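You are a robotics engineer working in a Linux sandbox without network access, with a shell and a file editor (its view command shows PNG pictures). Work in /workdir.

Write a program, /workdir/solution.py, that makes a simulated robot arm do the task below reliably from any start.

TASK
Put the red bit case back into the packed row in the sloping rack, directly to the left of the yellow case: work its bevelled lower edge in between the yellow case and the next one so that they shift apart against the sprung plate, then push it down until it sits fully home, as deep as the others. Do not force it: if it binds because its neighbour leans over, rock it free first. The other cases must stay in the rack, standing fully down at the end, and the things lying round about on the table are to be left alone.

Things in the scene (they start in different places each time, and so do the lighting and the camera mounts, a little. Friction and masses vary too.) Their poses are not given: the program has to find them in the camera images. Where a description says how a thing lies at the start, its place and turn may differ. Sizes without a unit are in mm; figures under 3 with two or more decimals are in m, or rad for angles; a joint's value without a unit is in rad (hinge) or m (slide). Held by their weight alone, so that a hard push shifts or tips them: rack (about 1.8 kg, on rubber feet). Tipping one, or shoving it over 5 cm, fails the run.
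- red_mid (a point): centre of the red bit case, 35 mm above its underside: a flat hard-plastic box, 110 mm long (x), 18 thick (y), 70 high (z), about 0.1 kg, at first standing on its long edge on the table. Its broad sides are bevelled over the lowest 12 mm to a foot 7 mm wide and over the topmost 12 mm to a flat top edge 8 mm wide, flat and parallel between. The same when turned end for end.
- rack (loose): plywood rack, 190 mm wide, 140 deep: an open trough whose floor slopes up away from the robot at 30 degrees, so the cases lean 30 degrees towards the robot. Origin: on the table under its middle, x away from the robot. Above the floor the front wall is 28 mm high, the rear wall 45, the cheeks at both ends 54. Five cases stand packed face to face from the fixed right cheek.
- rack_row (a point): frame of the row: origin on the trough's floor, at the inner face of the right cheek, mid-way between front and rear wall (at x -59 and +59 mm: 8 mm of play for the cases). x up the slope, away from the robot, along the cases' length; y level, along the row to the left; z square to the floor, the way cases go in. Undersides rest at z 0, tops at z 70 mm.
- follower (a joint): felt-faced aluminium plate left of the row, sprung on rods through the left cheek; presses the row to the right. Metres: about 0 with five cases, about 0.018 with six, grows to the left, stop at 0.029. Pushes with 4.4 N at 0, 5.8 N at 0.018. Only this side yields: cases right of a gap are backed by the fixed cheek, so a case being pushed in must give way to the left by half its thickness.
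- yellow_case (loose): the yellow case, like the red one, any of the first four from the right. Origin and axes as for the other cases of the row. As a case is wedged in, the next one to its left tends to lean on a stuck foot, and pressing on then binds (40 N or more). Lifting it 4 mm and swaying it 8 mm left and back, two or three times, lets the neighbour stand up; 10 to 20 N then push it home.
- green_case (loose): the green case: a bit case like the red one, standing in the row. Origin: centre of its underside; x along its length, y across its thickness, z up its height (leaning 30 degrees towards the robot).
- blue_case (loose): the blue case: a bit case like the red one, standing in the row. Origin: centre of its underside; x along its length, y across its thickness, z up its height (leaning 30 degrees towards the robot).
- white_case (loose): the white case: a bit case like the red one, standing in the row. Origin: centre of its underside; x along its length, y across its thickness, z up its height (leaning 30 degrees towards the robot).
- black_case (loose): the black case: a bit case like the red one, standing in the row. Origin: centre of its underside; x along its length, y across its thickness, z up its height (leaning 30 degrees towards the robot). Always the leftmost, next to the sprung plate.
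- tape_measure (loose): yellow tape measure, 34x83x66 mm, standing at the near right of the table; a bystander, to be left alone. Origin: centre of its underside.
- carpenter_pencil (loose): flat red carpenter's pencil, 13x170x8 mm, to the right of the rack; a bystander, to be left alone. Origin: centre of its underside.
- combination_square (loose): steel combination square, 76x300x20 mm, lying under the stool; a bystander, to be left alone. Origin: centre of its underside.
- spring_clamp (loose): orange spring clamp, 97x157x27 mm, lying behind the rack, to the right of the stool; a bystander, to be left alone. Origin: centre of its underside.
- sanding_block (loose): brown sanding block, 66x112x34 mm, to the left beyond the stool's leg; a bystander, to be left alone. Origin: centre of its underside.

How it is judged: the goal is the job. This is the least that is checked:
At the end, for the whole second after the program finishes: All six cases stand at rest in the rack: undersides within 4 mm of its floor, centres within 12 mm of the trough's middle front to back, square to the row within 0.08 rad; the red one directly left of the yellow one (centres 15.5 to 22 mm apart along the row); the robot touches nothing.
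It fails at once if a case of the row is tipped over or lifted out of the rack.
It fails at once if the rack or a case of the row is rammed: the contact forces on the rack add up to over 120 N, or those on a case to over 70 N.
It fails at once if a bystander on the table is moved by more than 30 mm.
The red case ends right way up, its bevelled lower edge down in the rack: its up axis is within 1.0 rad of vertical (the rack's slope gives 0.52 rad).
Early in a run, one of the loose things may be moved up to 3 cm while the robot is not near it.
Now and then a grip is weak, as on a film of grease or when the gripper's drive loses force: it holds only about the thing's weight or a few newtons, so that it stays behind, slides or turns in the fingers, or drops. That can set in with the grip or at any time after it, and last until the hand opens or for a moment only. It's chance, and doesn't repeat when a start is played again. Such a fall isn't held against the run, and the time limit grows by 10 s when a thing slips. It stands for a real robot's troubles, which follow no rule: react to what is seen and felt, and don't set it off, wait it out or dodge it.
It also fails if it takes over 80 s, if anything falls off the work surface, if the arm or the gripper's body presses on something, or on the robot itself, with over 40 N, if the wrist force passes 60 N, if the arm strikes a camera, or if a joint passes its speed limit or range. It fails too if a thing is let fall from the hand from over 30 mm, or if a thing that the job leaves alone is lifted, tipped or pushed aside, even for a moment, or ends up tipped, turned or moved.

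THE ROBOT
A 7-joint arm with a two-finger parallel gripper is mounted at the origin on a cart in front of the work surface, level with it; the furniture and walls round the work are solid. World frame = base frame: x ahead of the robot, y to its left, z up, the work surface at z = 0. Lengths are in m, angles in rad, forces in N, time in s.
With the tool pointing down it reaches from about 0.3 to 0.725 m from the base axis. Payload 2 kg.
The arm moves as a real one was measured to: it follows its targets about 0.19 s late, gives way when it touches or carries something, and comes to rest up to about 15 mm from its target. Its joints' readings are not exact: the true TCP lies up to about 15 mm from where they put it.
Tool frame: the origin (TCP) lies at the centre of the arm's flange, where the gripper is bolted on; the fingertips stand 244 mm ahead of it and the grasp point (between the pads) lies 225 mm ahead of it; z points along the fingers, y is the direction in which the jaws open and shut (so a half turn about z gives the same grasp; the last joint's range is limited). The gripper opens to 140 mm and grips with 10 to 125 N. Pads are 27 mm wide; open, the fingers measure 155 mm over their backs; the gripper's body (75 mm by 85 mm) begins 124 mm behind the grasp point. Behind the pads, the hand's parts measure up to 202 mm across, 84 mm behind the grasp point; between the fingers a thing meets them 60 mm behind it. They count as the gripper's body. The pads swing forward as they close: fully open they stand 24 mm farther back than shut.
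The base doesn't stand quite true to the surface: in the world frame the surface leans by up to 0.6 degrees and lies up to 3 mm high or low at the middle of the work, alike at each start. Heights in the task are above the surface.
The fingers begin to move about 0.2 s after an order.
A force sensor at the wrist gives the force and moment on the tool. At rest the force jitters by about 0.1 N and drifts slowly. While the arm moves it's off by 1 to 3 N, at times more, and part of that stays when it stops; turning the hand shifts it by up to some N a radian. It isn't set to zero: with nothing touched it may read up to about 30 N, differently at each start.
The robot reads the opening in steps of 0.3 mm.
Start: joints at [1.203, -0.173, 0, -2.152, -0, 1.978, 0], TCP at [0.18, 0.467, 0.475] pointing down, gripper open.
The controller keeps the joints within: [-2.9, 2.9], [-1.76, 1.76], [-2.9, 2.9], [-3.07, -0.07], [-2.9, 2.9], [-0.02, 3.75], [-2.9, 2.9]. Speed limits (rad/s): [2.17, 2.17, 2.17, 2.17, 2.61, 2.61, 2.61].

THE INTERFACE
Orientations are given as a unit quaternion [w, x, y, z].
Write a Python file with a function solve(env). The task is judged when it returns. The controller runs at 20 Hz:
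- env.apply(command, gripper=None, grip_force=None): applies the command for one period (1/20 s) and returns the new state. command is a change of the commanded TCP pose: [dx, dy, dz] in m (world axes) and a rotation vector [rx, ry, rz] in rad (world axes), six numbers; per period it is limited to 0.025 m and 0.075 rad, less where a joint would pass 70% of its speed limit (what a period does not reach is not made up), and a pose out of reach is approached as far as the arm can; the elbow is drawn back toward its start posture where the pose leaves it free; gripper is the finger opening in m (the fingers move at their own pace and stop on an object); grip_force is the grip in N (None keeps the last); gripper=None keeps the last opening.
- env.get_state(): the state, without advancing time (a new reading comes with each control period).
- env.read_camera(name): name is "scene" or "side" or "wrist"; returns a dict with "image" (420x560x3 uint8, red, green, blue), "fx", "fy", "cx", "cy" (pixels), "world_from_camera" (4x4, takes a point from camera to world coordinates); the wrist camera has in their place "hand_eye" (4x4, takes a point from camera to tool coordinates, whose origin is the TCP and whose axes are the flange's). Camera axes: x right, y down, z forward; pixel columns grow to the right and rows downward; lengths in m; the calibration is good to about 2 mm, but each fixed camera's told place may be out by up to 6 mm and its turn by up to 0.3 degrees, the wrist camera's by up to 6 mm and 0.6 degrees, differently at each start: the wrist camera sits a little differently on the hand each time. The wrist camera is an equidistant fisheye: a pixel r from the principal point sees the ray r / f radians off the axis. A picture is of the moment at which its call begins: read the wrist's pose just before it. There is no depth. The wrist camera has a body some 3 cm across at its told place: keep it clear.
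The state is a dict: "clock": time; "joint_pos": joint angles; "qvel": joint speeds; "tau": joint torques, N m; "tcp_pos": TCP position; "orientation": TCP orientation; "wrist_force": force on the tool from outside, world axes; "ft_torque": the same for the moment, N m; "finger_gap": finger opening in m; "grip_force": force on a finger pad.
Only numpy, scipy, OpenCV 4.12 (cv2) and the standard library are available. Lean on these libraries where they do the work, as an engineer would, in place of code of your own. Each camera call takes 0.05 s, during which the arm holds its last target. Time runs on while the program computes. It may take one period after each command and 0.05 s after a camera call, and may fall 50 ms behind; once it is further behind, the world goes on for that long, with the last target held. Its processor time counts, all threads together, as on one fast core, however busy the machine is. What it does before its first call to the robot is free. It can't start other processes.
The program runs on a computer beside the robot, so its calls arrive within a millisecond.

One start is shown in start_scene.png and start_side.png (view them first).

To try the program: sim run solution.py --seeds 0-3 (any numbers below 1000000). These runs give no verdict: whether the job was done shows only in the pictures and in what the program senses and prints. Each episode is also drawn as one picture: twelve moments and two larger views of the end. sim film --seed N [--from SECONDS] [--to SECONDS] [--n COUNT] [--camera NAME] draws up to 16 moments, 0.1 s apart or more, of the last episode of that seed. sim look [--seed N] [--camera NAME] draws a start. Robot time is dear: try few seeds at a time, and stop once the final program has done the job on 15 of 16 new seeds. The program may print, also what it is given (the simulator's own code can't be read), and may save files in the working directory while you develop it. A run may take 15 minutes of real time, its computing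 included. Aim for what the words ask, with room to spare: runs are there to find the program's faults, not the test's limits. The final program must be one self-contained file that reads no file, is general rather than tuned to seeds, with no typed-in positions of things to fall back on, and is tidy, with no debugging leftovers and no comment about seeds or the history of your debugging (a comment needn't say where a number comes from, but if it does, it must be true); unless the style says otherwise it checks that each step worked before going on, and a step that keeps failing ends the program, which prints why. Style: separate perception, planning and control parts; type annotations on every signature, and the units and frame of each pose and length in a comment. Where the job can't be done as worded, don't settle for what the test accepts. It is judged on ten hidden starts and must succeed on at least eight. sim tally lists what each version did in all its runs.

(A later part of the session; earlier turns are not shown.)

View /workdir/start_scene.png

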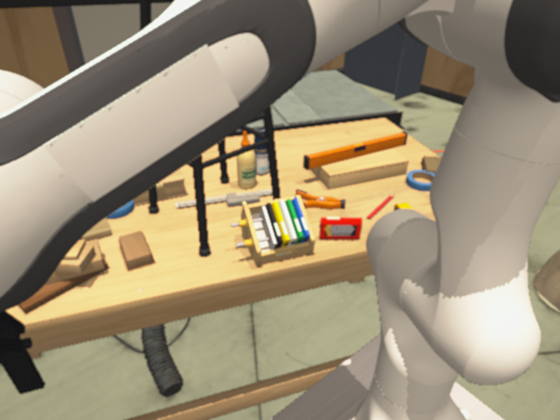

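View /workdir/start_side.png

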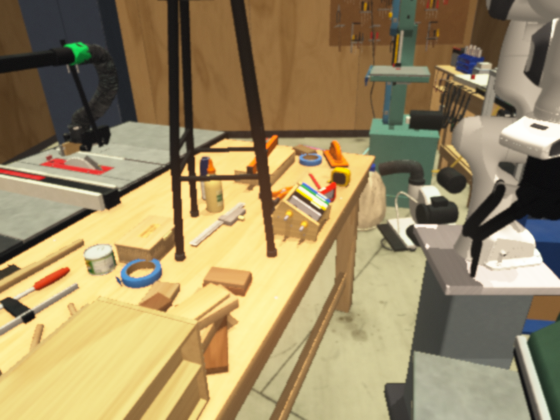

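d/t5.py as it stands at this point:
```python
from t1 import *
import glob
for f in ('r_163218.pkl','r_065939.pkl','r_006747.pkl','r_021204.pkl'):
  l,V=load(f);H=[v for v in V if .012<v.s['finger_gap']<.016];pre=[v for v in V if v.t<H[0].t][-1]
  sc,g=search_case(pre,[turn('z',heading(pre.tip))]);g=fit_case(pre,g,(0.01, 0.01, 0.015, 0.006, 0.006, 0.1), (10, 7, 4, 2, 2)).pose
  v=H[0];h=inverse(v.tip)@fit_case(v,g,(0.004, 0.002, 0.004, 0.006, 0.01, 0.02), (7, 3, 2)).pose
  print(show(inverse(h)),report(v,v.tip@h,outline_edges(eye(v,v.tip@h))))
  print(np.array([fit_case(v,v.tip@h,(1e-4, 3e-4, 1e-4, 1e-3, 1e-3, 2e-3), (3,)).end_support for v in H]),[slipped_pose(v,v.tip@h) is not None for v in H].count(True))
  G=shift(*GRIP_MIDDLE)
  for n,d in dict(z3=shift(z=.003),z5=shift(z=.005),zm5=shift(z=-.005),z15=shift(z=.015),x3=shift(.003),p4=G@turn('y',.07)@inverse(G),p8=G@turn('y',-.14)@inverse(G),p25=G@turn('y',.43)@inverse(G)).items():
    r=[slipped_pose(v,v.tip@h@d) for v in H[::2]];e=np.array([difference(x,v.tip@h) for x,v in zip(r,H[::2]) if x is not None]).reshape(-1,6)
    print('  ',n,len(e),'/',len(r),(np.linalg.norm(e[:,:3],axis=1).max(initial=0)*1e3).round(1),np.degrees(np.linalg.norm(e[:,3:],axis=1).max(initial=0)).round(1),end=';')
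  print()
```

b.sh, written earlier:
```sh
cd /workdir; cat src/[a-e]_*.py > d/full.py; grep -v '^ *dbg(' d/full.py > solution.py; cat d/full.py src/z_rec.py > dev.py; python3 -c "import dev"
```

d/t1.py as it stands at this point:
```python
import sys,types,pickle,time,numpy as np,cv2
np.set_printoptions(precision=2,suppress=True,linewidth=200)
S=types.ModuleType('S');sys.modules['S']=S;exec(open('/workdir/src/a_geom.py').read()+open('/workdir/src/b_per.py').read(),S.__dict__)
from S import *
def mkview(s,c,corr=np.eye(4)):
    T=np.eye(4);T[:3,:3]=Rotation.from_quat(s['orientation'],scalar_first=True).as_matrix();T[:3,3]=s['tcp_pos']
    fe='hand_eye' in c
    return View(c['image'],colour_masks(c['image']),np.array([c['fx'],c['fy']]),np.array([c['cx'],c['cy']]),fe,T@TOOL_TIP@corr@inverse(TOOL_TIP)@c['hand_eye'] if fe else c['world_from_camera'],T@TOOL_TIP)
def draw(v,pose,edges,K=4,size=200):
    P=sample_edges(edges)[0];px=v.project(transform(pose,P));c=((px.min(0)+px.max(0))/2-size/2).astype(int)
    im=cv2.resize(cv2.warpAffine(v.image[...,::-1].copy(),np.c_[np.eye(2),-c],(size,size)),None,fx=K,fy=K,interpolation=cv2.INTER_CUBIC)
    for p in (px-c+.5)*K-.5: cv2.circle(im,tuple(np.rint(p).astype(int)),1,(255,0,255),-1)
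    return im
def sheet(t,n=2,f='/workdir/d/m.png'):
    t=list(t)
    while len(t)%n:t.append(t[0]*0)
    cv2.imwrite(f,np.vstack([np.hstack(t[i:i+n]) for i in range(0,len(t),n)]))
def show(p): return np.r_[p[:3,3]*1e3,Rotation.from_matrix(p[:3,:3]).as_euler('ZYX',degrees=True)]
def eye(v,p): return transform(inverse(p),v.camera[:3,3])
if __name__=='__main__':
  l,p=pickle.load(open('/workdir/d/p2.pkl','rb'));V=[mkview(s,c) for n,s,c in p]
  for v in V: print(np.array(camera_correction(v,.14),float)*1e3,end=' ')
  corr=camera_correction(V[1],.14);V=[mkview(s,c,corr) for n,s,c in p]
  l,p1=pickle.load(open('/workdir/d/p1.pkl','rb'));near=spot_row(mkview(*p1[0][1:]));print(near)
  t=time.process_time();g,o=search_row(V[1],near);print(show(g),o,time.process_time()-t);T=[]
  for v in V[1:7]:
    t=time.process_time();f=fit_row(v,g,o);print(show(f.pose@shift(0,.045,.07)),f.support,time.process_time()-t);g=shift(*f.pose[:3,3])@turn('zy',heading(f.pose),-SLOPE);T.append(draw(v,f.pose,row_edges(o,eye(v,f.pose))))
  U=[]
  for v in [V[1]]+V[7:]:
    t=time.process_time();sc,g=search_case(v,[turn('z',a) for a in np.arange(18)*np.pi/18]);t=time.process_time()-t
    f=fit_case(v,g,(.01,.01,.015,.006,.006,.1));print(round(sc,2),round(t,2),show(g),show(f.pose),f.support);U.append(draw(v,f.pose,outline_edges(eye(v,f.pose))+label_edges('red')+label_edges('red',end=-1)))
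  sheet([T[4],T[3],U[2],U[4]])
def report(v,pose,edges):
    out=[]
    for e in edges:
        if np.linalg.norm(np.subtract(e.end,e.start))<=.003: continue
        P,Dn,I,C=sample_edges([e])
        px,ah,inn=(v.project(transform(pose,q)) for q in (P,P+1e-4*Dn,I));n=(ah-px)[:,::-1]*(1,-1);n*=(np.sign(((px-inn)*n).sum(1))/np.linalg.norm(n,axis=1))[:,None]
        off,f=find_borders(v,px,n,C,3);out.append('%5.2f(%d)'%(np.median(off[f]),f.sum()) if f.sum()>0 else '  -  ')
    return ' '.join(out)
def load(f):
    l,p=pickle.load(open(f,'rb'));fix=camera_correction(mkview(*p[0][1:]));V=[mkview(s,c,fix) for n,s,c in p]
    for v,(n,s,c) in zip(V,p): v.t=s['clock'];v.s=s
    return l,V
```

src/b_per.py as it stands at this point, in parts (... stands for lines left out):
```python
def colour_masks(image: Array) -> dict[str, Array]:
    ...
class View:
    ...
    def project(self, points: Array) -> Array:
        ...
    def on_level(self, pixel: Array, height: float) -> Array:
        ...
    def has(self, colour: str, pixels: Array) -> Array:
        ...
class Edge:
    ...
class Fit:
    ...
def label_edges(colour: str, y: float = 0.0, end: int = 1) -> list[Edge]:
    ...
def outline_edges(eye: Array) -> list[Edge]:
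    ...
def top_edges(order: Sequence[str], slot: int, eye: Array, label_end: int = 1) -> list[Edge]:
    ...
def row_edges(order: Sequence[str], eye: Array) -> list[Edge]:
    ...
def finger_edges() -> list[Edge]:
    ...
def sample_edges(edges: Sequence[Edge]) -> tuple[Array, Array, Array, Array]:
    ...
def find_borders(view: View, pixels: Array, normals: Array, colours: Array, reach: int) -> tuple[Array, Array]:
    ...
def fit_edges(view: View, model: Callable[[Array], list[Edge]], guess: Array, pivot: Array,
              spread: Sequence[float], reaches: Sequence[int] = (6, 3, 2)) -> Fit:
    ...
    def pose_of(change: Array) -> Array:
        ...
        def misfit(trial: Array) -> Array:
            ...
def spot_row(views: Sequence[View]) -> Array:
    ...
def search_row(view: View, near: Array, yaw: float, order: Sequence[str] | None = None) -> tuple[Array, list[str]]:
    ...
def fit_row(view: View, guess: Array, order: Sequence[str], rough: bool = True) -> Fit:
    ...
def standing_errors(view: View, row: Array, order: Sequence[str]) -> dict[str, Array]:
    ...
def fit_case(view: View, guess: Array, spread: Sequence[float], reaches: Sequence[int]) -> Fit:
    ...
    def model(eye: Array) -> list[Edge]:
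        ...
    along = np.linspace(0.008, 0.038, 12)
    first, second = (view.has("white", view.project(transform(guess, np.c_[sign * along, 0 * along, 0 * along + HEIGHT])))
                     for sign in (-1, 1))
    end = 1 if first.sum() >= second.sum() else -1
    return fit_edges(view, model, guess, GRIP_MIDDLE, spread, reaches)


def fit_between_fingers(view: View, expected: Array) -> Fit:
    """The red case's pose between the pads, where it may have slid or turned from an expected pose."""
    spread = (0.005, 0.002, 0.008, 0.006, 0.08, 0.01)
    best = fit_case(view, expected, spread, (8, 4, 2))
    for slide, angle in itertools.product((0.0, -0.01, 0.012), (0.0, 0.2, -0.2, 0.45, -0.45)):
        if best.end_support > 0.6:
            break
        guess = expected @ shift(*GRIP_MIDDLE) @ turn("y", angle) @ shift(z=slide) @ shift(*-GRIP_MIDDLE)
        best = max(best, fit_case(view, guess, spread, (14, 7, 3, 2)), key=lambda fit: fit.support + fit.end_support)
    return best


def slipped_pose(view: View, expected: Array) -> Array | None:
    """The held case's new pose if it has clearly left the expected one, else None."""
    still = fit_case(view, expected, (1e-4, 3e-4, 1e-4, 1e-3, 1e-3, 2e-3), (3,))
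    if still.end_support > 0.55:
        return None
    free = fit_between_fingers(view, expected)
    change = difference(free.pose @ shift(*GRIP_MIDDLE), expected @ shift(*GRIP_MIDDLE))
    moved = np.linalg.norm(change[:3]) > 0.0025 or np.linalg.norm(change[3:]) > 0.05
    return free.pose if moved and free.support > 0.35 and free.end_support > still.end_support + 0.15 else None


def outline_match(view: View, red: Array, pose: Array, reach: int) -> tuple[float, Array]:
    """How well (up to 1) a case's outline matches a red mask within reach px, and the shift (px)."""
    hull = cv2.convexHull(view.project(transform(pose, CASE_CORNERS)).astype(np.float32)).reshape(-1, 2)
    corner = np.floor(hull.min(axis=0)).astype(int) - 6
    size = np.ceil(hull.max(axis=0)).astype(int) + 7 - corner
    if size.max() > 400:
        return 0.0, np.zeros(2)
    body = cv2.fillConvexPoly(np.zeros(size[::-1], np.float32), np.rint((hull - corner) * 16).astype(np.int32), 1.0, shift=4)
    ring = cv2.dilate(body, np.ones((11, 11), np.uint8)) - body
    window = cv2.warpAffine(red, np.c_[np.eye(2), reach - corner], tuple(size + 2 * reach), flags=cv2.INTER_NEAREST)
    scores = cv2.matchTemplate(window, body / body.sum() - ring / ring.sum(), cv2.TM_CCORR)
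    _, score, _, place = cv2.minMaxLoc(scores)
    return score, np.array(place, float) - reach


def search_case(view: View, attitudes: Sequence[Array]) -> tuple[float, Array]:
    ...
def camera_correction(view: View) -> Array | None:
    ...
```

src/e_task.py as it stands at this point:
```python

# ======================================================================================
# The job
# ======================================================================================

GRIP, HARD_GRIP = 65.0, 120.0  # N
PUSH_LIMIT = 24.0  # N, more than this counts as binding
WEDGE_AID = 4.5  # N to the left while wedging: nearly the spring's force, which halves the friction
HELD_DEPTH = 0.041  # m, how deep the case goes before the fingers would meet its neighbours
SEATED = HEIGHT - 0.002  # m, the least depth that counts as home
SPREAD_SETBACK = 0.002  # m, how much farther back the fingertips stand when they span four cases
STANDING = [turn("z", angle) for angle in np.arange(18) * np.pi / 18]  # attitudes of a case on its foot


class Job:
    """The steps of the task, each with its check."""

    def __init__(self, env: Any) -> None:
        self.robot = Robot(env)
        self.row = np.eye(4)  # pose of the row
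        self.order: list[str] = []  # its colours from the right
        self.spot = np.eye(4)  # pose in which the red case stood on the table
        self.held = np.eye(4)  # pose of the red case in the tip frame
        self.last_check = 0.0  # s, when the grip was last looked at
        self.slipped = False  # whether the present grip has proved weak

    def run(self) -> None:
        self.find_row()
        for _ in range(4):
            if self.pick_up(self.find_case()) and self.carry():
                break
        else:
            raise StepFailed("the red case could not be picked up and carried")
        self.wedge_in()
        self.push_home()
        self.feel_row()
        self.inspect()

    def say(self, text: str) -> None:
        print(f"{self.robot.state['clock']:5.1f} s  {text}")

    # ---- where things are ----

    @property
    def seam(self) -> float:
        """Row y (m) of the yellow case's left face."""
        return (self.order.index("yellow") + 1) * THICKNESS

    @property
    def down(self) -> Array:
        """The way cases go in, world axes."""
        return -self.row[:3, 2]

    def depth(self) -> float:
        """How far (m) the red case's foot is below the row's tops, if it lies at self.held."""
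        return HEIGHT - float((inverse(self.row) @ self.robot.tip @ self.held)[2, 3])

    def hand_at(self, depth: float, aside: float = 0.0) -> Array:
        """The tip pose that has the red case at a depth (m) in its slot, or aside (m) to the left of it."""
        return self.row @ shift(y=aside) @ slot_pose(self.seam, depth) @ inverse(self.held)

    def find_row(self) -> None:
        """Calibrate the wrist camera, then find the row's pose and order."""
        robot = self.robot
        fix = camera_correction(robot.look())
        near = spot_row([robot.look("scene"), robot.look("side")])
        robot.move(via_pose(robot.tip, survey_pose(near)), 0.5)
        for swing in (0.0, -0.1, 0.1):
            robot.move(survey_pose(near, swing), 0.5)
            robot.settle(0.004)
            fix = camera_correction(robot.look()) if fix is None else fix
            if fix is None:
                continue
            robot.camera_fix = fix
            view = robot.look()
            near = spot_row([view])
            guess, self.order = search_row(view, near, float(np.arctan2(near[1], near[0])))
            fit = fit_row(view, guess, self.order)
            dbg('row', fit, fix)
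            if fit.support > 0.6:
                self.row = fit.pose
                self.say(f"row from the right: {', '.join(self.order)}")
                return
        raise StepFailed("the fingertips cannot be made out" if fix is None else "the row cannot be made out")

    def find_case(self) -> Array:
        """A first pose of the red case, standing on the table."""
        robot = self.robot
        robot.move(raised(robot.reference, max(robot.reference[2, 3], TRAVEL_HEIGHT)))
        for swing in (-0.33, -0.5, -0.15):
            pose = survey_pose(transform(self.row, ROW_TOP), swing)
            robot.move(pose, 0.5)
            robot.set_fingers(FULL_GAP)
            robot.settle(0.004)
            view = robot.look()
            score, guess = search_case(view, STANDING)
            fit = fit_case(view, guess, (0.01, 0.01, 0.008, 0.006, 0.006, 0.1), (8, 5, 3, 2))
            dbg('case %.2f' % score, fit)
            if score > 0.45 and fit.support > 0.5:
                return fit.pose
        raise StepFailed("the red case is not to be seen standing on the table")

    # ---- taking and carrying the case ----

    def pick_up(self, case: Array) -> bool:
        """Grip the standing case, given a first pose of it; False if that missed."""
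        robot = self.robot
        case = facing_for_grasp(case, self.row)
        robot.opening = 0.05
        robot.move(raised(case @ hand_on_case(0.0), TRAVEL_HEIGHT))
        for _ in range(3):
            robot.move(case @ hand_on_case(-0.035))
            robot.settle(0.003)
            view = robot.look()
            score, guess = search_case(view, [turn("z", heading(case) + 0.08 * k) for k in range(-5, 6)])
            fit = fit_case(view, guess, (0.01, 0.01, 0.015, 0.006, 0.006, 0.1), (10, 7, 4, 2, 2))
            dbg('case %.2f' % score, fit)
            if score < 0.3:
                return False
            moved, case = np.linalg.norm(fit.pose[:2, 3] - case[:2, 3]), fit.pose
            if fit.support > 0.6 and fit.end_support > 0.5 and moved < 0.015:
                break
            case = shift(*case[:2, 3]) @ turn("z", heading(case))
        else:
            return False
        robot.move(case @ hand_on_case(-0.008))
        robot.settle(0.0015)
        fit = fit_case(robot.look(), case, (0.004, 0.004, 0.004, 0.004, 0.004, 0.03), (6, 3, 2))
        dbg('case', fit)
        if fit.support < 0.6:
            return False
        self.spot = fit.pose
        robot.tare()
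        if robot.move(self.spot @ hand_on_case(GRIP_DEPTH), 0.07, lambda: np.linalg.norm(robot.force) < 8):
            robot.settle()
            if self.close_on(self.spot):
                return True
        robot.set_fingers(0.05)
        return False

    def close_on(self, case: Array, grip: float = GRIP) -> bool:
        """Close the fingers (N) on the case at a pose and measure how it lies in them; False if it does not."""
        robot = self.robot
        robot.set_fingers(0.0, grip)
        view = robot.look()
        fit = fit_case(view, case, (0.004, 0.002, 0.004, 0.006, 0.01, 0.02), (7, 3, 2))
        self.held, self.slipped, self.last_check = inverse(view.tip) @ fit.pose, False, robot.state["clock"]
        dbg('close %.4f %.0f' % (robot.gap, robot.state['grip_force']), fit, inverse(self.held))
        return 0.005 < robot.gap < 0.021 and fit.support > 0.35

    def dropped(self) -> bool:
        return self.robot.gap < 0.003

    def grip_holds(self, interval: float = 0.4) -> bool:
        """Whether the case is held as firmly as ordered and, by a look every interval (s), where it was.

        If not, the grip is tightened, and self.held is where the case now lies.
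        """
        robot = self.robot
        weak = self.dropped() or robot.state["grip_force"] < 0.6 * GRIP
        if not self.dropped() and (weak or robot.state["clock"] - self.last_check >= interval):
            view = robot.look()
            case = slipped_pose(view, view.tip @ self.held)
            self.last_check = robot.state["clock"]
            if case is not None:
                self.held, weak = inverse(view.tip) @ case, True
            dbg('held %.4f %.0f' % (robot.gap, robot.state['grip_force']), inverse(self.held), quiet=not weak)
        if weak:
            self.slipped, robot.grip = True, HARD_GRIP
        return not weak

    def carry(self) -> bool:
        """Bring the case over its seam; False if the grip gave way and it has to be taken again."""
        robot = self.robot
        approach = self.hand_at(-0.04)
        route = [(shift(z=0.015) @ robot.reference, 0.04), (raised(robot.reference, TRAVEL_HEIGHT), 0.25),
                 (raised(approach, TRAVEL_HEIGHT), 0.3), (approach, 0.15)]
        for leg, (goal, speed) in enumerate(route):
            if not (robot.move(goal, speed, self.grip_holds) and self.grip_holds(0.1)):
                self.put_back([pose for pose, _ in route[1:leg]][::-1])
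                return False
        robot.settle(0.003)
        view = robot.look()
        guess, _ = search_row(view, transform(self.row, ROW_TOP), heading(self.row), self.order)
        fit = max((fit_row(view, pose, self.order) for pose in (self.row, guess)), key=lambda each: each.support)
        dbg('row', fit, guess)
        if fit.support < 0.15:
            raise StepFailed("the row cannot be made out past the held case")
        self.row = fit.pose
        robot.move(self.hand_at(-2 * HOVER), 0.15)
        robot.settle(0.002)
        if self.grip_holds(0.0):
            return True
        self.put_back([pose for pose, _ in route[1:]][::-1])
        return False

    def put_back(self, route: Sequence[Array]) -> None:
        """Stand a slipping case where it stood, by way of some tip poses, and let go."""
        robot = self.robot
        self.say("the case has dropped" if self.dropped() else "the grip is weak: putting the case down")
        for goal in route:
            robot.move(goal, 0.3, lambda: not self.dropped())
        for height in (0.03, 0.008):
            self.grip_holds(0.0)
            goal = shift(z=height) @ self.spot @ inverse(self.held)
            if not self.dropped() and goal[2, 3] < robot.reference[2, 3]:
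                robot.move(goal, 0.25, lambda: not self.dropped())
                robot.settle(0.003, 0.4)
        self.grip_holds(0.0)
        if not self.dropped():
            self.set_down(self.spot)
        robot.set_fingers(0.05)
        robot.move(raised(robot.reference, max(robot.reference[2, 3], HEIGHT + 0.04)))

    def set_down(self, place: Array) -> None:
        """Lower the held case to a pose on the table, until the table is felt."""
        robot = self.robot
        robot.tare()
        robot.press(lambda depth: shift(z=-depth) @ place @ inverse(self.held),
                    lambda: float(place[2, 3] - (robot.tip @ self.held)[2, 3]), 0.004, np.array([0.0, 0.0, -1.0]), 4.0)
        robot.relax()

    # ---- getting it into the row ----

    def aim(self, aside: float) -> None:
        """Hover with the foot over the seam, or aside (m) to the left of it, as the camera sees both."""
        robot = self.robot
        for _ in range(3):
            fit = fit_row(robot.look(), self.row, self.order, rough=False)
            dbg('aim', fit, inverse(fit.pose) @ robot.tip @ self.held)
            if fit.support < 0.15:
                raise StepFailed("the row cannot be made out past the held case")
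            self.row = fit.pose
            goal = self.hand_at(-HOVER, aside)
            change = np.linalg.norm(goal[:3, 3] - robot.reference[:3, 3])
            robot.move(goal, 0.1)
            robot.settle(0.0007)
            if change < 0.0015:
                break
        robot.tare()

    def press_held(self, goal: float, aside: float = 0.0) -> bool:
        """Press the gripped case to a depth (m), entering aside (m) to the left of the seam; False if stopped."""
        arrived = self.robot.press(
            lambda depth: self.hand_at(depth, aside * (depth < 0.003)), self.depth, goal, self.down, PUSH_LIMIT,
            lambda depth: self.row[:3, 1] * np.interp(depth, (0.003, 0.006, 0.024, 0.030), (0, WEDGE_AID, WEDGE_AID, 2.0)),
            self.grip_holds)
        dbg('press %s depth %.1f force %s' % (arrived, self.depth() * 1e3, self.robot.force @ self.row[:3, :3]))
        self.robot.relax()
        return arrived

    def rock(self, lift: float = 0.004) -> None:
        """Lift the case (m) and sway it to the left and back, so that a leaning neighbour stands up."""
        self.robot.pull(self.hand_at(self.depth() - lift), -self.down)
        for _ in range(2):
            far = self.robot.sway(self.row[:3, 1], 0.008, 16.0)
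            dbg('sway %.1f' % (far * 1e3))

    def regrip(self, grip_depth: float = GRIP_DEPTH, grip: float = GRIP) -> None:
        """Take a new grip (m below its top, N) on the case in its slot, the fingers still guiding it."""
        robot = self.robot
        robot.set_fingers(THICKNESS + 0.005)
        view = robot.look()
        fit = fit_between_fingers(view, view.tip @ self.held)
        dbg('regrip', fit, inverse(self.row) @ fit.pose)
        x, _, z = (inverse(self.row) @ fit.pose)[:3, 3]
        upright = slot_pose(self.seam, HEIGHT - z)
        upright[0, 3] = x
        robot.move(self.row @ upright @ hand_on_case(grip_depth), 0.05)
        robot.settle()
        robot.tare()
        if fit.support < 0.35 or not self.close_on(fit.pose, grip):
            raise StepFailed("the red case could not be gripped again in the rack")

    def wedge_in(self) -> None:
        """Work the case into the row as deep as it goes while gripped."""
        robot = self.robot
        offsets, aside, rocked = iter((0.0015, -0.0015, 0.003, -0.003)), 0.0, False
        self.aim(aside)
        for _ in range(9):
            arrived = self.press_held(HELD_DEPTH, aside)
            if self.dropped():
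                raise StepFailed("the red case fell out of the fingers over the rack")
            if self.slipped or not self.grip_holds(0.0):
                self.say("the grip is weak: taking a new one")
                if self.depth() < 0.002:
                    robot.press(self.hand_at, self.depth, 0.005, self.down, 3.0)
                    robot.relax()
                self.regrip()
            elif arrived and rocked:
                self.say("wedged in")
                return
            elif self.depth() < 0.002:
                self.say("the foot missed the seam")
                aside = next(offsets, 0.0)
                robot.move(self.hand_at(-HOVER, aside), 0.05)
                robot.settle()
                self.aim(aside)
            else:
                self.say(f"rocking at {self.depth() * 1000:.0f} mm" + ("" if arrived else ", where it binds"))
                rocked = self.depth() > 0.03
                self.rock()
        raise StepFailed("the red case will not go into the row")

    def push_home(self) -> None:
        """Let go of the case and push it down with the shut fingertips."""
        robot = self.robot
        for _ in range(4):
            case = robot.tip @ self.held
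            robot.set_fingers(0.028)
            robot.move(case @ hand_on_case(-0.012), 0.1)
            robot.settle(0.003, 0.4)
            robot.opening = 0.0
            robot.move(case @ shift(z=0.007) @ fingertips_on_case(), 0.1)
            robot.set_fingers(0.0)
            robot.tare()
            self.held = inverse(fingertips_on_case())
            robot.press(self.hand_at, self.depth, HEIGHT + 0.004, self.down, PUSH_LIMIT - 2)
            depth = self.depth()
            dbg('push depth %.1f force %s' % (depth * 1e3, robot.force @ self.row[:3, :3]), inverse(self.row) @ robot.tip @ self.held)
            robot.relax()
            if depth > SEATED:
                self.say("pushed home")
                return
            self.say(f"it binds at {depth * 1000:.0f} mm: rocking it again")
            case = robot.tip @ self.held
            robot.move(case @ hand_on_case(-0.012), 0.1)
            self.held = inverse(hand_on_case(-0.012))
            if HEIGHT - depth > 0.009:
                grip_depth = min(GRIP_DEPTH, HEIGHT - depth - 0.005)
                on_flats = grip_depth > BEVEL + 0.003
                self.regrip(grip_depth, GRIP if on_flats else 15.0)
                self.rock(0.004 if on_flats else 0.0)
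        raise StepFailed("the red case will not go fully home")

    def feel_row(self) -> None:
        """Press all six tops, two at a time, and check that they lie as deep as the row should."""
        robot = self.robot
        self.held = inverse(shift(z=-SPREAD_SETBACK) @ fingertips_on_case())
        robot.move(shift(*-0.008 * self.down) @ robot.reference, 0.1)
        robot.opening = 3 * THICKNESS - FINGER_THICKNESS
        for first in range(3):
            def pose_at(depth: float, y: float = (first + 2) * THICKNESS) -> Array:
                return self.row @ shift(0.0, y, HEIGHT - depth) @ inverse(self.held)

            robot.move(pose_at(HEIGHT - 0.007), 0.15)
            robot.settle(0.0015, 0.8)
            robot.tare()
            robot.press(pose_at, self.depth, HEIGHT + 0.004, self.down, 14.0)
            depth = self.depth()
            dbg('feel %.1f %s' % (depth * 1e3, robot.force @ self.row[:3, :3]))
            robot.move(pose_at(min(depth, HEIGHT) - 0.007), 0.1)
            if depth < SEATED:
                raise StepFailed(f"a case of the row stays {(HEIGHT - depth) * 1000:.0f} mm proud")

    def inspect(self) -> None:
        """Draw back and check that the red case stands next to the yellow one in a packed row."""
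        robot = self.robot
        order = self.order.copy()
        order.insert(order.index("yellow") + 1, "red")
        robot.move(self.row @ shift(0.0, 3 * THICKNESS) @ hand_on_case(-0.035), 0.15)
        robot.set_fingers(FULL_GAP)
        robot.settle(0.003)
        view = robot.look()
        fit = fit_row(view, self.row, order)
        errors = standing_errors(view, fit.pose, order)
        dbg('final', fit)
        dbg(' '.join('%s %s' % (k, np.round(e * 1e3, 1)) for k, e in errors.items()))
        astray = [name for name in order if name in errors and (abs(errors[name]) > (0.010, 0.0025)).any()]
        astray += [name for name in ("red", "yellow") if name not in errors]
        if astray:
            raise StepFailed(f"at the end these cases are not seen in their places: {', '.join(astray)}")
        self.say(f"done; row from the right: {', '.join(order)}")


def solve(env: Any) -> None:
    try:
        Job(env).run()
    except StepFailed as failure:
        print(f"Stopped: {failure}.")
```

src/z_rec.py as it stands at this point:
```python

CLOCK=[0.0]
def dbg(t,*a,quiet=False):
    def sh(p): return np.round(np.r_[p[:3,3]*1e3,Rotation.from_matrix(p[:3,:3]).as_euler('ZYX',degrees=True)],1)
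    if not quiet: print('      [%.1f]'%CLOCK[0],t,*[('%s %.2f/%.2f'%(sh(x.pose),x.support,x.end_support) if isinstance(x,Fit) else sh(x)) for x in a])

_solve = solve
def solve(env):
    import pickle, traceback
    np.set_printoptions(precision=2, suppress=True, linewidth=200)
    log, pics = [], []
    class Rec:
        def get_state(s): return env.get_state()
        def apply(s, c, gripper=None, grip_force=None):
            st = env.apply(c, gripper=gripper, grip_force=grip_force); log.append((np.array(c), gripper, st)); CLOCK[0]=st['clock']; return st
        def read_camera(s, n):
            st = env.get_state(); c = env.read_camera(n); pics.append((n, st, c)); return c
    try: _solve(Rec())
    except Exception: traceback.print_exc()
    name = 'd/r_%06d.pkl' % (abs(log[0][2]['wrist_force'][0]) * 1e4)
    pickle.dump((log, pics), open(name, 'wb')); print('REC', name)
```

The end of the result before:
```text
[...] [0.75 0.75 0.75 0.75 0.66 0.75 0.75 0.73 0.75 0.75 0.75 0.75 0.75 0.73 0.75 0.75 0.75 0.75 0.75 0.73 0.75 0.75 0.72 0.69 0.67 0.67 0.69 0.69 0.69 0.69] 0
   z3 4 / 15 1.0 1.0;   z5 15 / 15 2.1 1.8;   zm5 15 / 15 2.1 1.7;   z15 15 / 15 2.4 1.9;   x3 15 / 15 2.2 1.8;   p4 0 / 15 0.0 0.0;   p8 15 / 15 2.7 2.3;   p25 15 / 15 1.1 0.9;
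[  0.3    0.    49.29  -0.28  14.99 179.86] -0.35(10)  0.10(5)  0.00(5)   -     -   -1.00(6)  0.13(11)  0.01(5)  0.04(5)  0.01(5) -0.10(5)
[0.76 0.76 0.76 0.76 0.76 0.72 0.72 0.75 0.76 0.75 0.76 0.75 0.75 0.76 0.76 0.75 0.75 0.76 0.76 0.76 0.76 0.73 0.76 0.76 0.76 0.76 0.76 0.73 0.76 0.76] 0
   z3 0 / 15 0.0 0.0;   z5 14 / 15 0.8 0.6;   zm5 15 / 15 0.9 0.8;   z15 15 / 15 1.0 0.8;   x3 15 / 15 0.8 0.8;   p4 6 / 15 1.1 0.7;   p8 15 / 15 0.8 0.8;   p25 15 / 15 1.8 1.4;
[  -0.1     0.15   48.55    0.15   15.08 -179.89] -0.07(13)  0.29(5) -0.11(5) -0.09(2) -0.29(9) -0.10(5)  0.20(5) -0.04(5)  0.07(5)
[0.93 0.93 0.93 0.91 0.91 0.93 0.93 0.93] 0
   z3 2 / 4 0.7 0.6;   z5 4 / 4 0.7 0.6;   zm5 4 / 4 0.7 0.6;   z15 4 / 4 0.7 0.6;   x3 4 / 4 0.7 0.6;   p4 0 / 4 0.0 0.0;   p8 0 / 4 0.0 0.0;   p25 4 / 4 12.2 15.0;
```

```bash
cd /workdir; cat > d/ed.py <<'E'
def edit(f):
    global s,fn
    fn='/workdir/src/'+f;s=open(fn).read()
def save(): open(fn,'w').write(s)
def rep(a,b):
    global s
    assert s.count(a)==1,a
    s=s.replace(a,b)
def between(a,b,new):
    global s
    i=s.index(a);j=s.index(b,i) if b else len(s);s=s[:i]+new+s[j:]
E
cd d; python3 - <<'E'
from ed import *
edit('b_per.py')
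between("def fit_between_fingers","def outline_match",'''def fit_between_fingers(view: View, expected: Array) -> Fit:
    """The red case's pose between the pads, where it may have slid or turned from an expected pose."""
    spread = (0.005, 0.002, 0.008, 0.006, 0.08, 0.01)
    fits = [fit_case(view, expected, spread, (8, 4, 2))]
    if fits[0].end_support < 0.55 or has_moved(fits[0].pose, expected):
        for slide, angle in itertools.product((-0.006, 0.01), (0.0, 0.2, -0.2, 0.45, -0.45)):
            guess = expected @ shift(*GRIP_MIDDLE) @ turn("y", angle) @ shift(z=slide) @ shift(*-GRIP_MIDDLE)
            fits.append(fit_case(view, guess, spread, (14, 7, 3, 2)))
    return max(fits, key=lambda fit: fit.support + fit.end_support)


def has_moved(case: Array, before: Array) -> bool:
    """Whether two poses of the held case differ by more than the camera's scatter."""
    change = difference(case @ shift(*GRIP_MIDDLE), before @ shift(*GRIP_MIDDLE))
    return bool(np.linalg.norm(change[:3]) > 0.003 or np.linalg.norm(change[3:]) > 0.06)


def slipped_pose(view: View, expected: Array) -> Array | None:
    """The held case's new pose if that explains the picture clearly better than the expected one, else None."""
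    free = fit_between_fingers(view, expected)
    if free.support < 0.35 or not has_moved(free.pose, expected):
        return None
    still = fit_case(view, expected, (1e-4, 3e-4, 1e-4, 1e-3, 1e-3, 2e-3), (3,))
    return free.pose if free.end_support > still.end_support + 0.08 else None


''')
save()
E
python3 t5.py | grep -v '^\[ '; cd ..; sh b.sh; sim run dev.py --seeds 5-8 | tee d/out.txt
```

```text
[0.75 0.73 0.75 0.75 0.75 0.75 0.75 0.75 0.69 0.75 0.69 0.67 0.67 0.69 0.69 0.69 0.69 0.7  0.7  0.7  0.7  0.73 0.75 0.75 0.75 0.75 0.73] 0
   z3 2 / 14 0.3 0.4;   z5 14 / 14 1.3 1.1;   zm5 14 / 14 1.1 0.8;   z15 14 / 14 1.2 0.9;   x3 1 / 14 0.3 0.2;   p4 13 / 14 1.2 1.2;   p8 14 / 14 1.5 1.2;   p25 14 / 14 1.2 0.8;
[0.75 0.75 0.75 0.75 0.66 0.75 0.75 0.73 0.75 0.75 0.75 0.75 0.75 0.73 0.75 0.75 0.75 0.75 0.75 0.73 0.75 0.75 0.72 0.69 0.67 0.67 0.69 0.69 0.69 0.69] 0
   z3 1 / 15 0.6 0.5;   z5 15 / 15 1.5 1.2;   zm5 15 / 15 2.1 1.7;   z15 15 / 15 1.5 1.2;   x3 10 / 15 1.1 1.1;   p4 10 / 15 1.1 1.0;   p8 15 / 15 1.3 1.3;   p25 15 / 15 2.1 1.8;
[0.76 0.76 0.76 0.76 0.76 0.72 0.72 0.75 0.76 0.75 0.76 0.75 0.75 0.76 0.76 0.75 0.75 0.76 0.76 0.76 0.76 0.73 0.76 0.76 0.76 0.76 0.76 0.73 0.76 0.76] 0
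   z3 2 / 15 0.6 0.6;   z5 15 / 15 1.4 1.2;   zm5 15 / 15 1.8 1.4;   z15 15 / 15 1.7 1.5;   x3 9 / 15 1.3 1.1;   p4 9 / 15 1.1 1.0;   p8 15 / 15 1.2 1.2;   p25 15 / 15 1.8 1.5;
[0.93 0.93 0.93 0.91 0.91 0.93 0.93 0.93] 0
   z3 1 / 4 1.8 1.7;   z5 4 / 4 1.8 1.7;   zm5 4 / 4 1.8 1.7;   z15 4 / 4 1.8 1.7;   x3 3 / 4 1.8 1.7;   p4 0 / 4 0.0 0.0;   p8 4 / 4 1.5 1.4;   p25 4 / 4 1.8 1.6;
seed 5: ran (41.95 s, 0.15 s of it while the program computed)
  peaks (forces smoothed over 0.04 s; joint_speed as a share of its limit): {'wrist_N': 22.28, 'joint_speed': 0.34}
  printed:
          [3.2] row [ 484.4 -305.8   49.5  -23.7  -30.    -0.2] 0.95/0.86 [ 4.4  2.3 -1.1 -0.3 -0.   0. ]
      3.2 s  row from the right: blue, white, green, yellow, black
          [5.1] case 0.87 [ 430.2 -430.7    8.2   41.2    0.2   -0.4] 0.82/0.93
          [8.4] case 0.92 [ 426.8 -428.6    4.5 -139.1   -0.1    0.4] 0.99/1.00
          [9.3] case [ 427.3 -428.1    3.6 -139.    -0.2    0.6] 0.98/1.00
          [11.5] close 0.0139 66 [ 428.7 -428.4    3.1 -138.8   -0.3    0.8] 0.65/0.70 [   1.1    0.1   48.7   -0.2   15.  -180. ]
          [17.0] row [ 484.4 -304.2   48.5  -23.6  -30.    -0.2] 0.46/0.40 [ 482.  -304.3   49.4  -23.7  -30.     0. ]
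          [18.0] aim [ 484.1 -303.2   49.1  -23.7  -30.    -0.2] 0.47/0.40 [ 3.  70.5 80.4  0.   0.1 -0. ]
          [18.9] aim [ 484.2 -303.1   48.8  -23.6  -30.    -0.2] 0.49/0.45 [ 3.9 71.9 76.1 -0.1 -0.   0. ]
          [22.9] press False depth 39.1 force [-1.    0.23 22.8 ]
     23.1 s  rocking at 39 mm, where it binds
          [24.7] sway 7.8
          [25.6] sway 7.3
          [26.3] press True depth 40.7 force [-0.1   0.61 10.61]
     26.5 s  wedged in
          [32.6] push depth 69.9 force [-0.99  1.75 20.08] [ 2.9 81.5  0.1  0.   0.1  0. ]
     32.8 s  pushed home
          [35.1] feel 68.7 [-2.07 -0.14 12.46]
          [37.0] feel 68.8 [-0.81  0.38 13.15]
          [38.9] feel 68.9 [-1.37 -0.1  13.4 ]
          [40.5] final [ 482.5 -302.    48.9  -23.5  -30.    -0.2] 0.89/0.74
          [40.5] blue [0.  0.1] white [ 0.5 -0. ] green [-0.1 -0. ] yellow [-0.2  0. ] red [ 4.7 -0. ] black [1.2 0.2]
     40.5 s  done; row from the right: blue, white, green, yellow, red, black
    REC d/r_030990.pkl
seed 6: ran (51.28 s, 0.13 s of it while the program computed)
  peaks (forces smoothed over 0.04 s; joint_speed as a share of its limit): {'wrist_N': 23.85, 'joint_speed': 0.36}
  printed:
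          [3.3] row [ 493.4 -264.8   49.2  -22.   -30.1   -1.5] 0.93/0.79 [-0.8  2.4  5.7  0.2  0.   0. ]
      3.3 s  row from the right: green, white, yellow, blue, black
          [5.2] case 0.80 [ 456.1 -456.4    7.5   13.3    0.2   -0.6] 0.83/0.99
          [9.2] case 0.92 [ 452.  -452.     4.5 -166.9   -0.1    0.4] 1.00/1.00
          [10.0] case [ 452.6 -451.8    4.1 -166.8   -0.2    0.7] 1.00/1.00
          [12.1] close 0.0142 66 [ 453.3 -452.     3.8 -166.8   -0.4    0.9] 0.65/0.73 [  0.5  -0.   47.9  -0.1  15.2 179.9]
          [18.2] row [ 493.5 -261.    49.4  -21.9  -30.    -0.1] 0.38/0.40 [ 491.9 -262.    48.2  -22.   -30.     0. ]
          [19.1] aim [ 493.4 -260.5   48.6  -22.   -30.    -0.1] 0.42/0.41 [ 3.7 52.9 82.1 -0.   0.1 -0.1]
          [20.1] aim [ 493.5 -260.3   48.3  -21.9  -30.    -0.1] 0.46/0.42 [ 3.8 53.4 76.1 -0.1  0.   0. ]
          [23.9] press False depth 38.0 force [-0.85  0.58 24.39]
     24.1 s  rocking at 38 mm, where it binds
          [25.9] sway 7.4
          [26.7] sway 7.1
          [27.6] press True depth 40.9 force [-0.14  1.31 11.64]
     27.8 s  wedged in
          [31.9] push depth 48.9 force [-1.88  0.18 20.97] [ 3.6 63.1 21.1 -0.1 -0.   0. ]
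     32.0 s  it binds at 49 mm: rocking it again
          [32.9] regrip [ 511.5 -198.5   69.7  -21.7  -29.5    0.3] 0.78/0.74 [ 5.2 64.  21.8  0.2  0.5  0.5]
          [34.9] close 0.0133 66 [ 511.8 -198.4   68.8  -21.9  -29.7    0.6] 0.62/0.70 [  0.2  -0.   55.2  -0.2  14.6 179.3]
          [36.5] sway 7.4
          [37.2] sway 7.4
          [42.5] push depth 69.6 force [-1.4   1.42 20.2 ] [ 2.6 63.8  0.4  0.1  0.1  0.1]
     42.7 s  pushed home
          [44.8] feel 68.4 [-1.56 -0.93 12.25]
          [46.6] feel 68.6 [-1.57  0.   13.04]
          [48.2] feel 68.7 [-2.07  1.2  14.06]
          [49.9] final [ 490.7 -258.4   51.3  -22.4  -30.     0.3] 0.80/0.59
          [49.9] green [-0.2  0.2] white [-1.2  0.1] yellow [-0.6 -0.4] red [ 5.4 -0.3] blue [0.  0.3] black [0.5 0.4]
     49.9 s  done; row from the right: green, white, yellow, red, blue, black
    REC d/r_072168.pkl
seed 7: ran (36.72 s, 0.12 s of it while the program computed)
  peaks (forces smoothed over 0.04 s; joint_speed as a share of its limit): {'wrist_N': 22.33, 'joint_speed': 0.45}
  printed:
          [3.4] row [ 501.4 -258.5   49.6  -24.5  -30.1   -1.7] 0.96/0.89 [-0.4 -0.5  2.9  0.2  0.   0. ]
      3.4 s  row from the right: yellow, green, blue, white, black
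          [5.2] case 0.62 [ 415.8 -366.4    6.9   11.5    0.1   -0.3] 0.74/0.92
          [7.5] case 0.92 [ 414.1 -364.2    5.3   11.7    0.1   -0.2] 0.94/1.00
          [8.2] case [ 414.1 -363.6    4.7   11.7    0.1   -0.3] 1.00/1.00
          [10.1] close 0.0142 66 [ 415.1 -363.2    4.3   11.9    0.2   -0.3] 0.72/0.76 [  0.2  -0.   48.1  -0.2  14.7 179.9]
          [13.9] row [ 499.5 -256.4   51.5  -24.1  -30.1   -1.8] 0.39/0.39 [ 498.8 -256.9   48.4  -24.5  -30.     0. ]
          [14.8] aim [ 499.3 -255.6   51.1  -24.2  -30.1   -1.8] 0.44/0.39 [ 3.3 16.8 81.2  0.   0.1 -0.1]
          [15.6] aim [ 499.5 -255.5   50.8  -24.2  -30.1   -1.7] 0.45/0.41 [ 3.8 17.5 76.2 -0.   0.  -0. ]
          [19.1] press True depth 40.3 force [-0.34 -0.41 22.7 ]
     19.3 s  rocking at 40 mm
          [21.1] sway 7.1
          [21.9] sway 7.8
          [22.6] press True depth 40.8 force [ 0.5  -0.83  9.54]
     22.8 s  wedged in
          [28.3] push depth 71.1 force [-2.13  1.07 21.64] [ 1.8 27.3 -1.1  0.   0.1 -0. ]
     28.5 s  pushed home
          [30.4] feel 69.8 [-1.49  0.93 13.25]
          [32.1] feel 69.5 [-2.03  1.24 14.14]
          [33.7] feel 69.2 [-2.03  0.7  14.26]
          [35.3] final [ 499.9 -253.9   49.6  -24.5  -30.2   -1.3] 0.93/0.79
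          [35.3] yellow [-0.6  0. ] red [5.9 0. ] green [0.1 0. ] blue [-0.1  0. ] white [0.3 0.1] black [0.5 0. ]
     35.3 s  done; row from the right: yellow, red, green, blue, white, black
    REC d/r_038642.pkl
seed 8: ran (40.83 s, 0.13 s of it while the program computed)
  peaks (forces smoothed over 0.04 s; joint_speed as a share of its limit): {'wrist_N': 21.18, 'joint_speed': 0.41}
  printed:
          [3.0] row [ 505.6 -192.9   49.5  -15.1  -30.1   -0.8] 0.78/0.90 [-1.7 -0.8  2.6 -0.3 -0.   0. ]
      3.0 s  row from the right: green, blue, white, yellow, black
          [4.9] case 0.65 [ 439.5 -434.7    6.8  149.6    0.1    0.1] 0.72/0.94
          [8.0] case 0.95 [ 433.7 -434.1    4.7  -30.4   -0.    -0.1] 1.00/1.00
          [8.7] case [ 433.8 -433.6    4.4  -30.4   -0.    -0.2] 0.97/1.00
          [10.5] close 0.0139 66 [ 434.7 -433.5    3.6  -30.4    0.    -0.3] 0.70/0.78 [   0.1   -0.    48.6   -0.1   14.7 -179.8]
          [17.1] row [ 504.3 -190.5   50.5  -15.   -30.1   -0.7] 0.45/0.38 [ 504.8 -192.    48.9  -15.1  -30.    -0. ]
          [18.0] aim [ 504.3 -189.9   50.2  -15.   -30.1   -0.7] 0.45/0.40 [ 3.9 71.1 81.9 -0.2  0.  -0. ]
          [19.0] aim [ 504.5 -189.9   49.4  -15.1  -30.1   -0.7] 0.48/0.41 [ 4.1 72.  76.3 -0.1 -0.  -0. ]
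          [23.0] press True depth 40.5 force [-0.2   0.04 21.16]
     23.2 s  rocking at 40 mm
          [24.9] sway 7.6
          [25.8] sway 7.8
          [26.4] press True depth 40.9 force [ 1.19 -0.56  9.27]
     26.6 s  wedged in
          [32.1] push depth 70.1 force [-1.67  0.53 21.02] [ 1.9 81.1 -0.1  0.   0.2 -0. ]
     32.3 s  pushed home
          [34.6] feel 69.4 [-1.38  0.38 12.87]
          [36.3] feel 69.3 [-2.65  1.17 14.45]
          [37.8] feel 69.3 [-3.34  0.71 14.78]
          [39.4] final [ 502.9 -189.2   48.8  -15.2  -30.    -0.4] 0.87/0.79
          [39.4] green [-0.  -0.1] blue [-0.2  0. ] white [-0.3  0.1] yellow [-0.3 -0.1] red [ 4.9 -0.1] black [0.9 0.3]
     39.4 s  done; row from the right: green, blue, white, yellow, red, black
    REC d/r_001624.pkl
seed 5 drawn, picture: /workdir/pics/film_16_5.png
seed 6 drawn, picture: /workdir/pics/film_16_6.png
seed 7 drawn, picture: /workdir/pics/film_16_7.png
seed 8 drawn, picture: /workdir/pics/film_16_8.png
4 run
```

```bash
cd /workdir/d; python3 - <<'E'
from ed import *
edit('e_task.py')
rep("        for _ in range(2):\n            far","        for _ in range(3):\n            far")
rep("rocked = self.depth() > 0.03","rocked = self.depth() > HELD_DEPTH - 0.002")
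rep("SPREAD_SETBACK = 0.002","SPREAD_SETBACK = 0.0015")
rep('''Press all six tops, two at a time, and check that they lie as deep as the row should."""
        robot = self.robot
''','''Press all six tops, two at a time, and check that they lie as deep as the red one."""
        robot = self.robot
        home = self.depth()
''')
rep("            if depth < SEATED:\n                raise StepFailed(f\"a case of the row stays {(HEIGHT - depth)","            if depth < home - 0.0025:\n                raise StepFailed(f\"a case of the row stays {(home - depth)")
save()
edit('z_rec.py')
rep("            st = env.apply(c,","            gripper, grip_force = fault(env.get_state(), gripper, grip_force)\n            st = env.apply(c,")
rep("CLOCK=[0.0]\n","CLOCK=[0.0]\ndef fault(s,g,f): return g,f\n")
save()
E
cd ..; sh b.sh; cat > mkf.sh <<'E'
# name, trigger expression, loosened opening, loosened force
cat dev.py > f_$1.py; cat >> f_$1.py <<F
FS={'on':False,'done':False,'t':None}
def fault(s,g,f):
    if FS['t'] is None and s['grip_force']>50: FS['t']=s['clock']
    t=-1 if FS['t'] is None else s['clock']-FS['t']; z=s['tcp_pos'][2]
    if not FS['done'] and not FS['on'] and t>0 and ($2): FS['on']=True; FS['t0']=s['clock']; print('FAULT',s['clock'])
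    if FS['on'] and (g>0.02 or s['clock']-FS['t0']>$5): FS['on']=False; FS['done']=True
    return ($3,$4) if FS['on'] else (g,f)
F
E
sh mkf.sh a "t>3.0" 0.0 25 99; sh mkf.sh b "t>7.5" 0.0 10 99; sh mkf.sh c "t>1.3" 0.024 20 0.3;  sh mkf.sh d "t>2.6" 0.024 20 0.3
(sim run f_a.py --seeds 9; sim run f_c.py --seeds 10-11; sim run f_d.py --seeds 13) | tee d/out.txt
```

```text
seed 9: ran (9.27 s, 0.12 s of it while the program computed)
  peaks (forces smoothed over 0.04 s; joint_speed as a share of its limit): {'wrist_N': 2.03, 'joint_speed': 0.32}
  printed:
          [3.1] row [ 519.6 -242.9   49.5  -15.1  -30.1   -1.2] 0.95/0.90 [ 0.4  3.5  2.7 -0.   0.  -0. ]
      3.1 s  row from the right: blue, green, white, yellow, black
          [5.0] case 0.44 [ 495.8 -350.5   -0.1    7.5    0.    -0. ] 0.42/0.42
          [6.3] case 0.41 [ 493.5 -353.2    1.7    1.3   -0.    -0.1] 0.20/0.13
          [7.9] case 0.45 [ 423.5 -538.6   -4.1   96.1    0.    -0. ] 0.27/0.23
    Stopped: the red case is not to be seen standing on the table.
    REC d/r_073695.pkl
seed 9 drawn, picture: /workdir/pics/film_17_9.png
1 run
seed 10: ran (66.1 s, 0.3 s of it while the program computed)
  peaks (forces smoothed over 0.04 s; joint_speed as a share of its limit): {'wrist_N': 23.54, 'joint_speed': 0.42}
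  printed:
          [3.3] row [ 481.1 -279.4   48.7  -25.9  -30.    -0.3] 0.95/0.86 [-3.1 -3.2 -2.   0.2  0.   0. ]
      3.3 s  row from the right: blue, white, green, yellow, black
          [5.2] case 0.90 [ 523.2 -432.4    7.6   77.4    0.4   -0.1] 0.85/0.96
          [8.2] case 0.92 [ 519.5 -429.5    3.1 -102.8   -0.2   -0.1] 0.98/0.96
          [9.4] case [ 519.9 -428.7    2.8 -102.8   -0.2   -0.1] 0.99/0.98
          [11.5] close 0.0139 66 [ 520.  -429.4    2.2 -102.7   -0.6   -0.2] 0.77/0.91 [   0.1    0.1   48.7   -0.1   15.1 -179.9]
    FAULT 12.6583
          [12.9] held 0.0228 0 [   0.1    0.1   48.7   -0.1   15.1 -179.9]
     12.9 s  the grip is weak: putting the case down
          [12.9] held 0.0240 0 [ -0.2   2.   76.2   0.2  17.1 180. ]
          [18.6] case 0.92 [ 509.4 -464.3    7.9   80.8    0.3   -0. ] 0.84/0.99
          [22.2] case 0.95 [ 506.7 -461.4    2.8  -99.1   -0.1   -0.1] 1.00/1.00
          [23.1] case [ 507.  -460.6    2.9  -99.    -0.2   -0.1] 1.00/1.00
          [24.8] close 0.0142 66 [ 507.2 -460.3    2.5  -98.7   -0.5   -0.2] 0.78/0.93 [   1.1    0.1   48.    -0.1   15.1 -179.8]
          [32.1] row [ 480.3 -276.7   50.1  -25.9  -30.1   -0.3] 0.42/0.38 [ 485.2 -274.2   48.5  -21.9  -30.     0. ]
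          [33.0] aim [ 480.5 -275.9   50.   -25.8  -30.1   -0.4] 0.46/0.39 [ 3.9 70.7 81.7 -0.2 -0.   0. ]
          [33.7] aim [ 480.6 -275.6   50.   -25.8  -30.1   -0.4] 0.48/0.41 [ 3.9 71.3 75.8 -0.1 -0.  -0. ]
          [35.2] press False depth 1.2 force [-1.33 -0.25 24.17]
     35.5 s  the foot missed the seam
          [36.9] aim [ 480.7 -275.7   49.7  -26.   -30.1   -0.3] 0.52/0.49 [ 4.3 73.8 75.6  0.1 -0.   0. ]
          [41.5] press False depth 38.9 force [-1.03 -0.63 21.88]
     41.8 s  rocking at 39 mm, where it binds
          [43.3] sway 8.1
          [44.1] sway 7.6
          [45.0] sway 8.7
          [45.9] press True depth 40.8 force [-0.36 -1.65  7.52]
     46.1 s  rocking at 41 mm
          [47.8] sway 7.8
          [48.5] sway 7.1
          [49.4] sway 7.9
          [50.1] press True depth 40.5 force [-0.39 -1.33  7.14]
     50.4 s  wedged in
          [56.4] push depth 70.4 force [-1.53  0.93 20.76] [ 2.6 80.8 -0.4  0.   0.  -0. ]
     56.6 s  pushed home
          [59.0] feel 69.9 [-1.    0.18 11.71]
          [61.0] feel 70.0 [-1.18  1.24 12.7 ]
          [63.0] feel 70.1 [-1.2   1.46 13.07]
          [64.7] final [ 479.1 -274.3   49.5  -25.8  -30.     0. ] 0.82/0.69
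          [64.7] blue [-0.1  0. ] white [0.1 0.1] green [-0.2 -0. ] yellow [-0.1 -0.1] red [5.1 0.1] black [1.3 0.9]
     64.7 s  done; row from the right: blue, white, green, yellow, red, black
    REC d/r_047589.pkl
seed 11: ran (51.97 s, 0.27 s of it while the program computed)
  peaks (forces smoothed over 0.04 s; joint_speed as a share of its limit): {'wrist_N': 22.89, 'joint_speed': 0.41}
  printed:
          [3.0] row [ 483.3 -221.8   49.9  -28.2  -30.1   -0.9] 0.99/1.00 [-4.4  3.3 -0.5 -0.3 -0.  -0. ]
      3.0 s  row from the right: blue, yellow, green, white, black
          [4.8] case 0.80 [ 460.  -405.2    8.    75.2    0.2   -0.4] 0.86/0.99
          [7.5] case 0.92 [ 453.1 -405.9    3.2 -105.1   -0.1    0.2] 1.00/1.00
          [8.6] case [ 453.4 -404.9    2.7 -105.1   -0.2    0.5] 1.00/1.00
          [11.0] close 0.0142 66 [ 453.7 -405.7    2.1 -105.    -0.6    0.7] 0.69/0.76 [  0.3   0.1  48.4  -0.1  15.2 179.8]
    FAULT 12.1583
          [12.4] held 0.0228 0 [  0.3   0.1  48.4  -0.1  15.2 179.8]
     12.4 s  the grip is weak: putting the case down
          [12.4] held 0.0240 0 [ -1.4  -1.   74.8  -0.2  14.  179.7]
          [17.3] case 0.81 [ 455.6 -405.3    8.2   74.9    0.2   -0.4] 0.83/0.96
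          [20.0] case 0.92 [ 450.8 -405.7    3.1 -105.6   -0.2    0.1] 1.00/1.00
          [21.0] case [ 450.7 -404.8    2.7 -105.5   -0.2    0.3] 0.93/1.00
          [22.7] close 0.0142 66 [ 451.3 -404.8    2.1 -105.2   -0.6    0.4] 0.69/0.76 [   1.1    0.1   48.6   -0.2   15.1 -179.9]
          [27.4] row [ 482.4 -219.9   50.2  -27.8  -30.1   -1.1] 0.37/0.39 [ 478.9 -221.2   49.3  -29.3  -30.     0. ]
          [28.4] aim [ 482.2 -219.5   49.7  -27.9  -30.1   -1.1] 0.42/0.40 [ 3.4 34.5 81.5 -0.1  0.1 -0.1]
          [29.7] aim [ 482.3 -219.2   49.6  -27.8  -30.1   -1.1] 0.44/0.45 [ 3.6 35.6 76.  -0.2  0.   0. ]
          [33.8] press False depth 40.1 force [-1.22 -0.22 23.57]
     34.0 s  rocking at 40 mm, where it binds
          [35.8] sway 7.3
          [36.6] sway 7.8
          [37.5] sway 7.9
          [38.1] press True depth 40.8 force [ 0.13 -1.29 10.21]
     38.3 s  wedged in
          [43.7] push depth 69.8 force [-1.88  0.06 21.63] [ 1.9 44.6  0.2  0.   0.1 -0.1]
     43.9 s  pushed home
          [45.8] feel 69.5 [-1.74 -1.34 12.69]
          [47.4] feel 69.2 [-2.77 -0.35 14.14]
          [48.9] feel 69.1 [-3.1   0.55 14.29]
          [50.5] final [ 482.1 -217.8   48.   -28.3  -30.1   -0.5] 0.93/0.88
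          [50.5] blue [-0.3  0.1] yellow [-0.3  0.1] red [4.9 0. ] green [0.3 0.1] white [0.8 0. ] black [ 0.4 -0. ]
     50.5 s  done; row from the right: blue, yellow, red, green, white, black
    REC d/r_109778.pkl
seed 10 drawn, picture: /workdir/pics/film_19_10.png
seed 11 drawn, picture: /workdir/pics/film_19_11.png
2 run
seed 13: ran (55.75 s, 0.15 s of it while the program computed)
  peaks (forces smoothed over 0.04 s; joint_speed as a share of its limit): {'wrist_N': 23.3, 'joint_speed': 0.44}
  printed:
          [3.1] row [ 511.6 -219.7   47.9  -24.   -30.1   -0. ] 0.99/0.97 [-0.1  4.3  3.9 -0.3 -0.  -0. ]
      3.1 s  row from the right: green, yellow, white, blue, black
          [4.9] case 0.72 [ 363.3 -451.9    6.4   82.9    0.    -0.1] 0.74/0.88
          [7.4] case 0.95 [ 356.3 -451.1    4.3  -97.4   -0.1   -0. ] 1.00/1.00
          [8.1] case [ 356.7 -450.6    3.9  -97.4   -0.1    0. ] 0.90/1.00
          [10.4] close 0.0139 66 [ 357.4 -450.4    3.1  -97.2   -0.3    0.3] 0.66/0.73 [  0.6   0.1  48.5  -0.2  15.1 179.8]
    FAULT 12.8583
          [13.1] held 0.0228 0 [  0.6   0.1  48.5  -0.2  15.1 179.8]
     13.1 s  the grip is weak: putting the case down
          [16.6] case 0.75 [ 417.9 -365.9    5.5  108.     0.1    0.2] 0.81/0.94
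          [18.8] case 0.94 [ 414.4 -365.4    3.9  -72.2   -0.     0. ] 0.99/1.00
          [19.6] case [ 414.5 -364.9    3.4  -72.2   -0.    -0. ] 0.89/1.00
          [21.4] close 0.0139 66 [ 415.1 -365.3    2.6  -71.9   -0.2    0.2] 0.67/0.73 [  0.2   0.1  48.6  -0.2  14.9 179.8]
          [26.1] row [ 510.6 -218.1   49.1  -23.7  -30.    -0.3] 0.59/0.61 [ 507.7 -218.4   47.8  -24.   -30.     0. ]
          [27.0] aim [ 510.6 -217.5   48.9  -23.9  -30.    -0.2] 0.59/0.59 [ 3.3 34.4 81.1  0.1  0.  -0.1]
          [28.2] aim [ 510.8 -217.3   48.5  -23.8  -30.    -0.3] 0.58/0.62 [ 3.8 35.9 76.2 -0.1 -0.   0.1]
          [31.9] press False depth 38.4 force [-0.91 -0.65 24.79]
     32.1 s  rocking at 38 mm, where it binds
          [33.8] sway 7.0
          [34.7] sway 7.4
          [35.5] sway 7.5
          [36.2] press True depth 40.6 force [ 0.1  -1.67 10.53]
     36.4 s  rocking at 41 mm
          [38.1] sway 7.9
          [39.0] sway 7.5
          [39.8] sway 7.9
          [40.5] press True depth 40.5 force [-1.   -1.19 10.53]
     40.7 s  wedged in
          [46.9] push depth 70.0 force [-1.13  0.11 20.25] [ 2.  44.5 -0.   0.   0.2 -0.1]
     47.1 s  pushed home
          [49.0] feel 69.6 [-1.12  0.91 12.27]
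          [51.0] feel 69.7 [-1.13  1.08 12.88]
          [52.7] feel 69.8 [-2.14  0.77 14.42]
          [54.3] final [ 508.4 -215.    52.1  -24.1  -30.     0. ] 0.83/0.56
          [54.3] green [-0.4 -0. ] yellow [-0.5 -0.3] red [ 3.1 -0.5] white [1.3 0. ] blue [0.5 0.2] black [0.4 0.1]
     54.3 s  done; row from the right: green, yellow, red, white, blue, black
    REC d/r_034300.pkl
seed 13 drawn, picture: /workdir/pics/film_20_13.png
1 run
```

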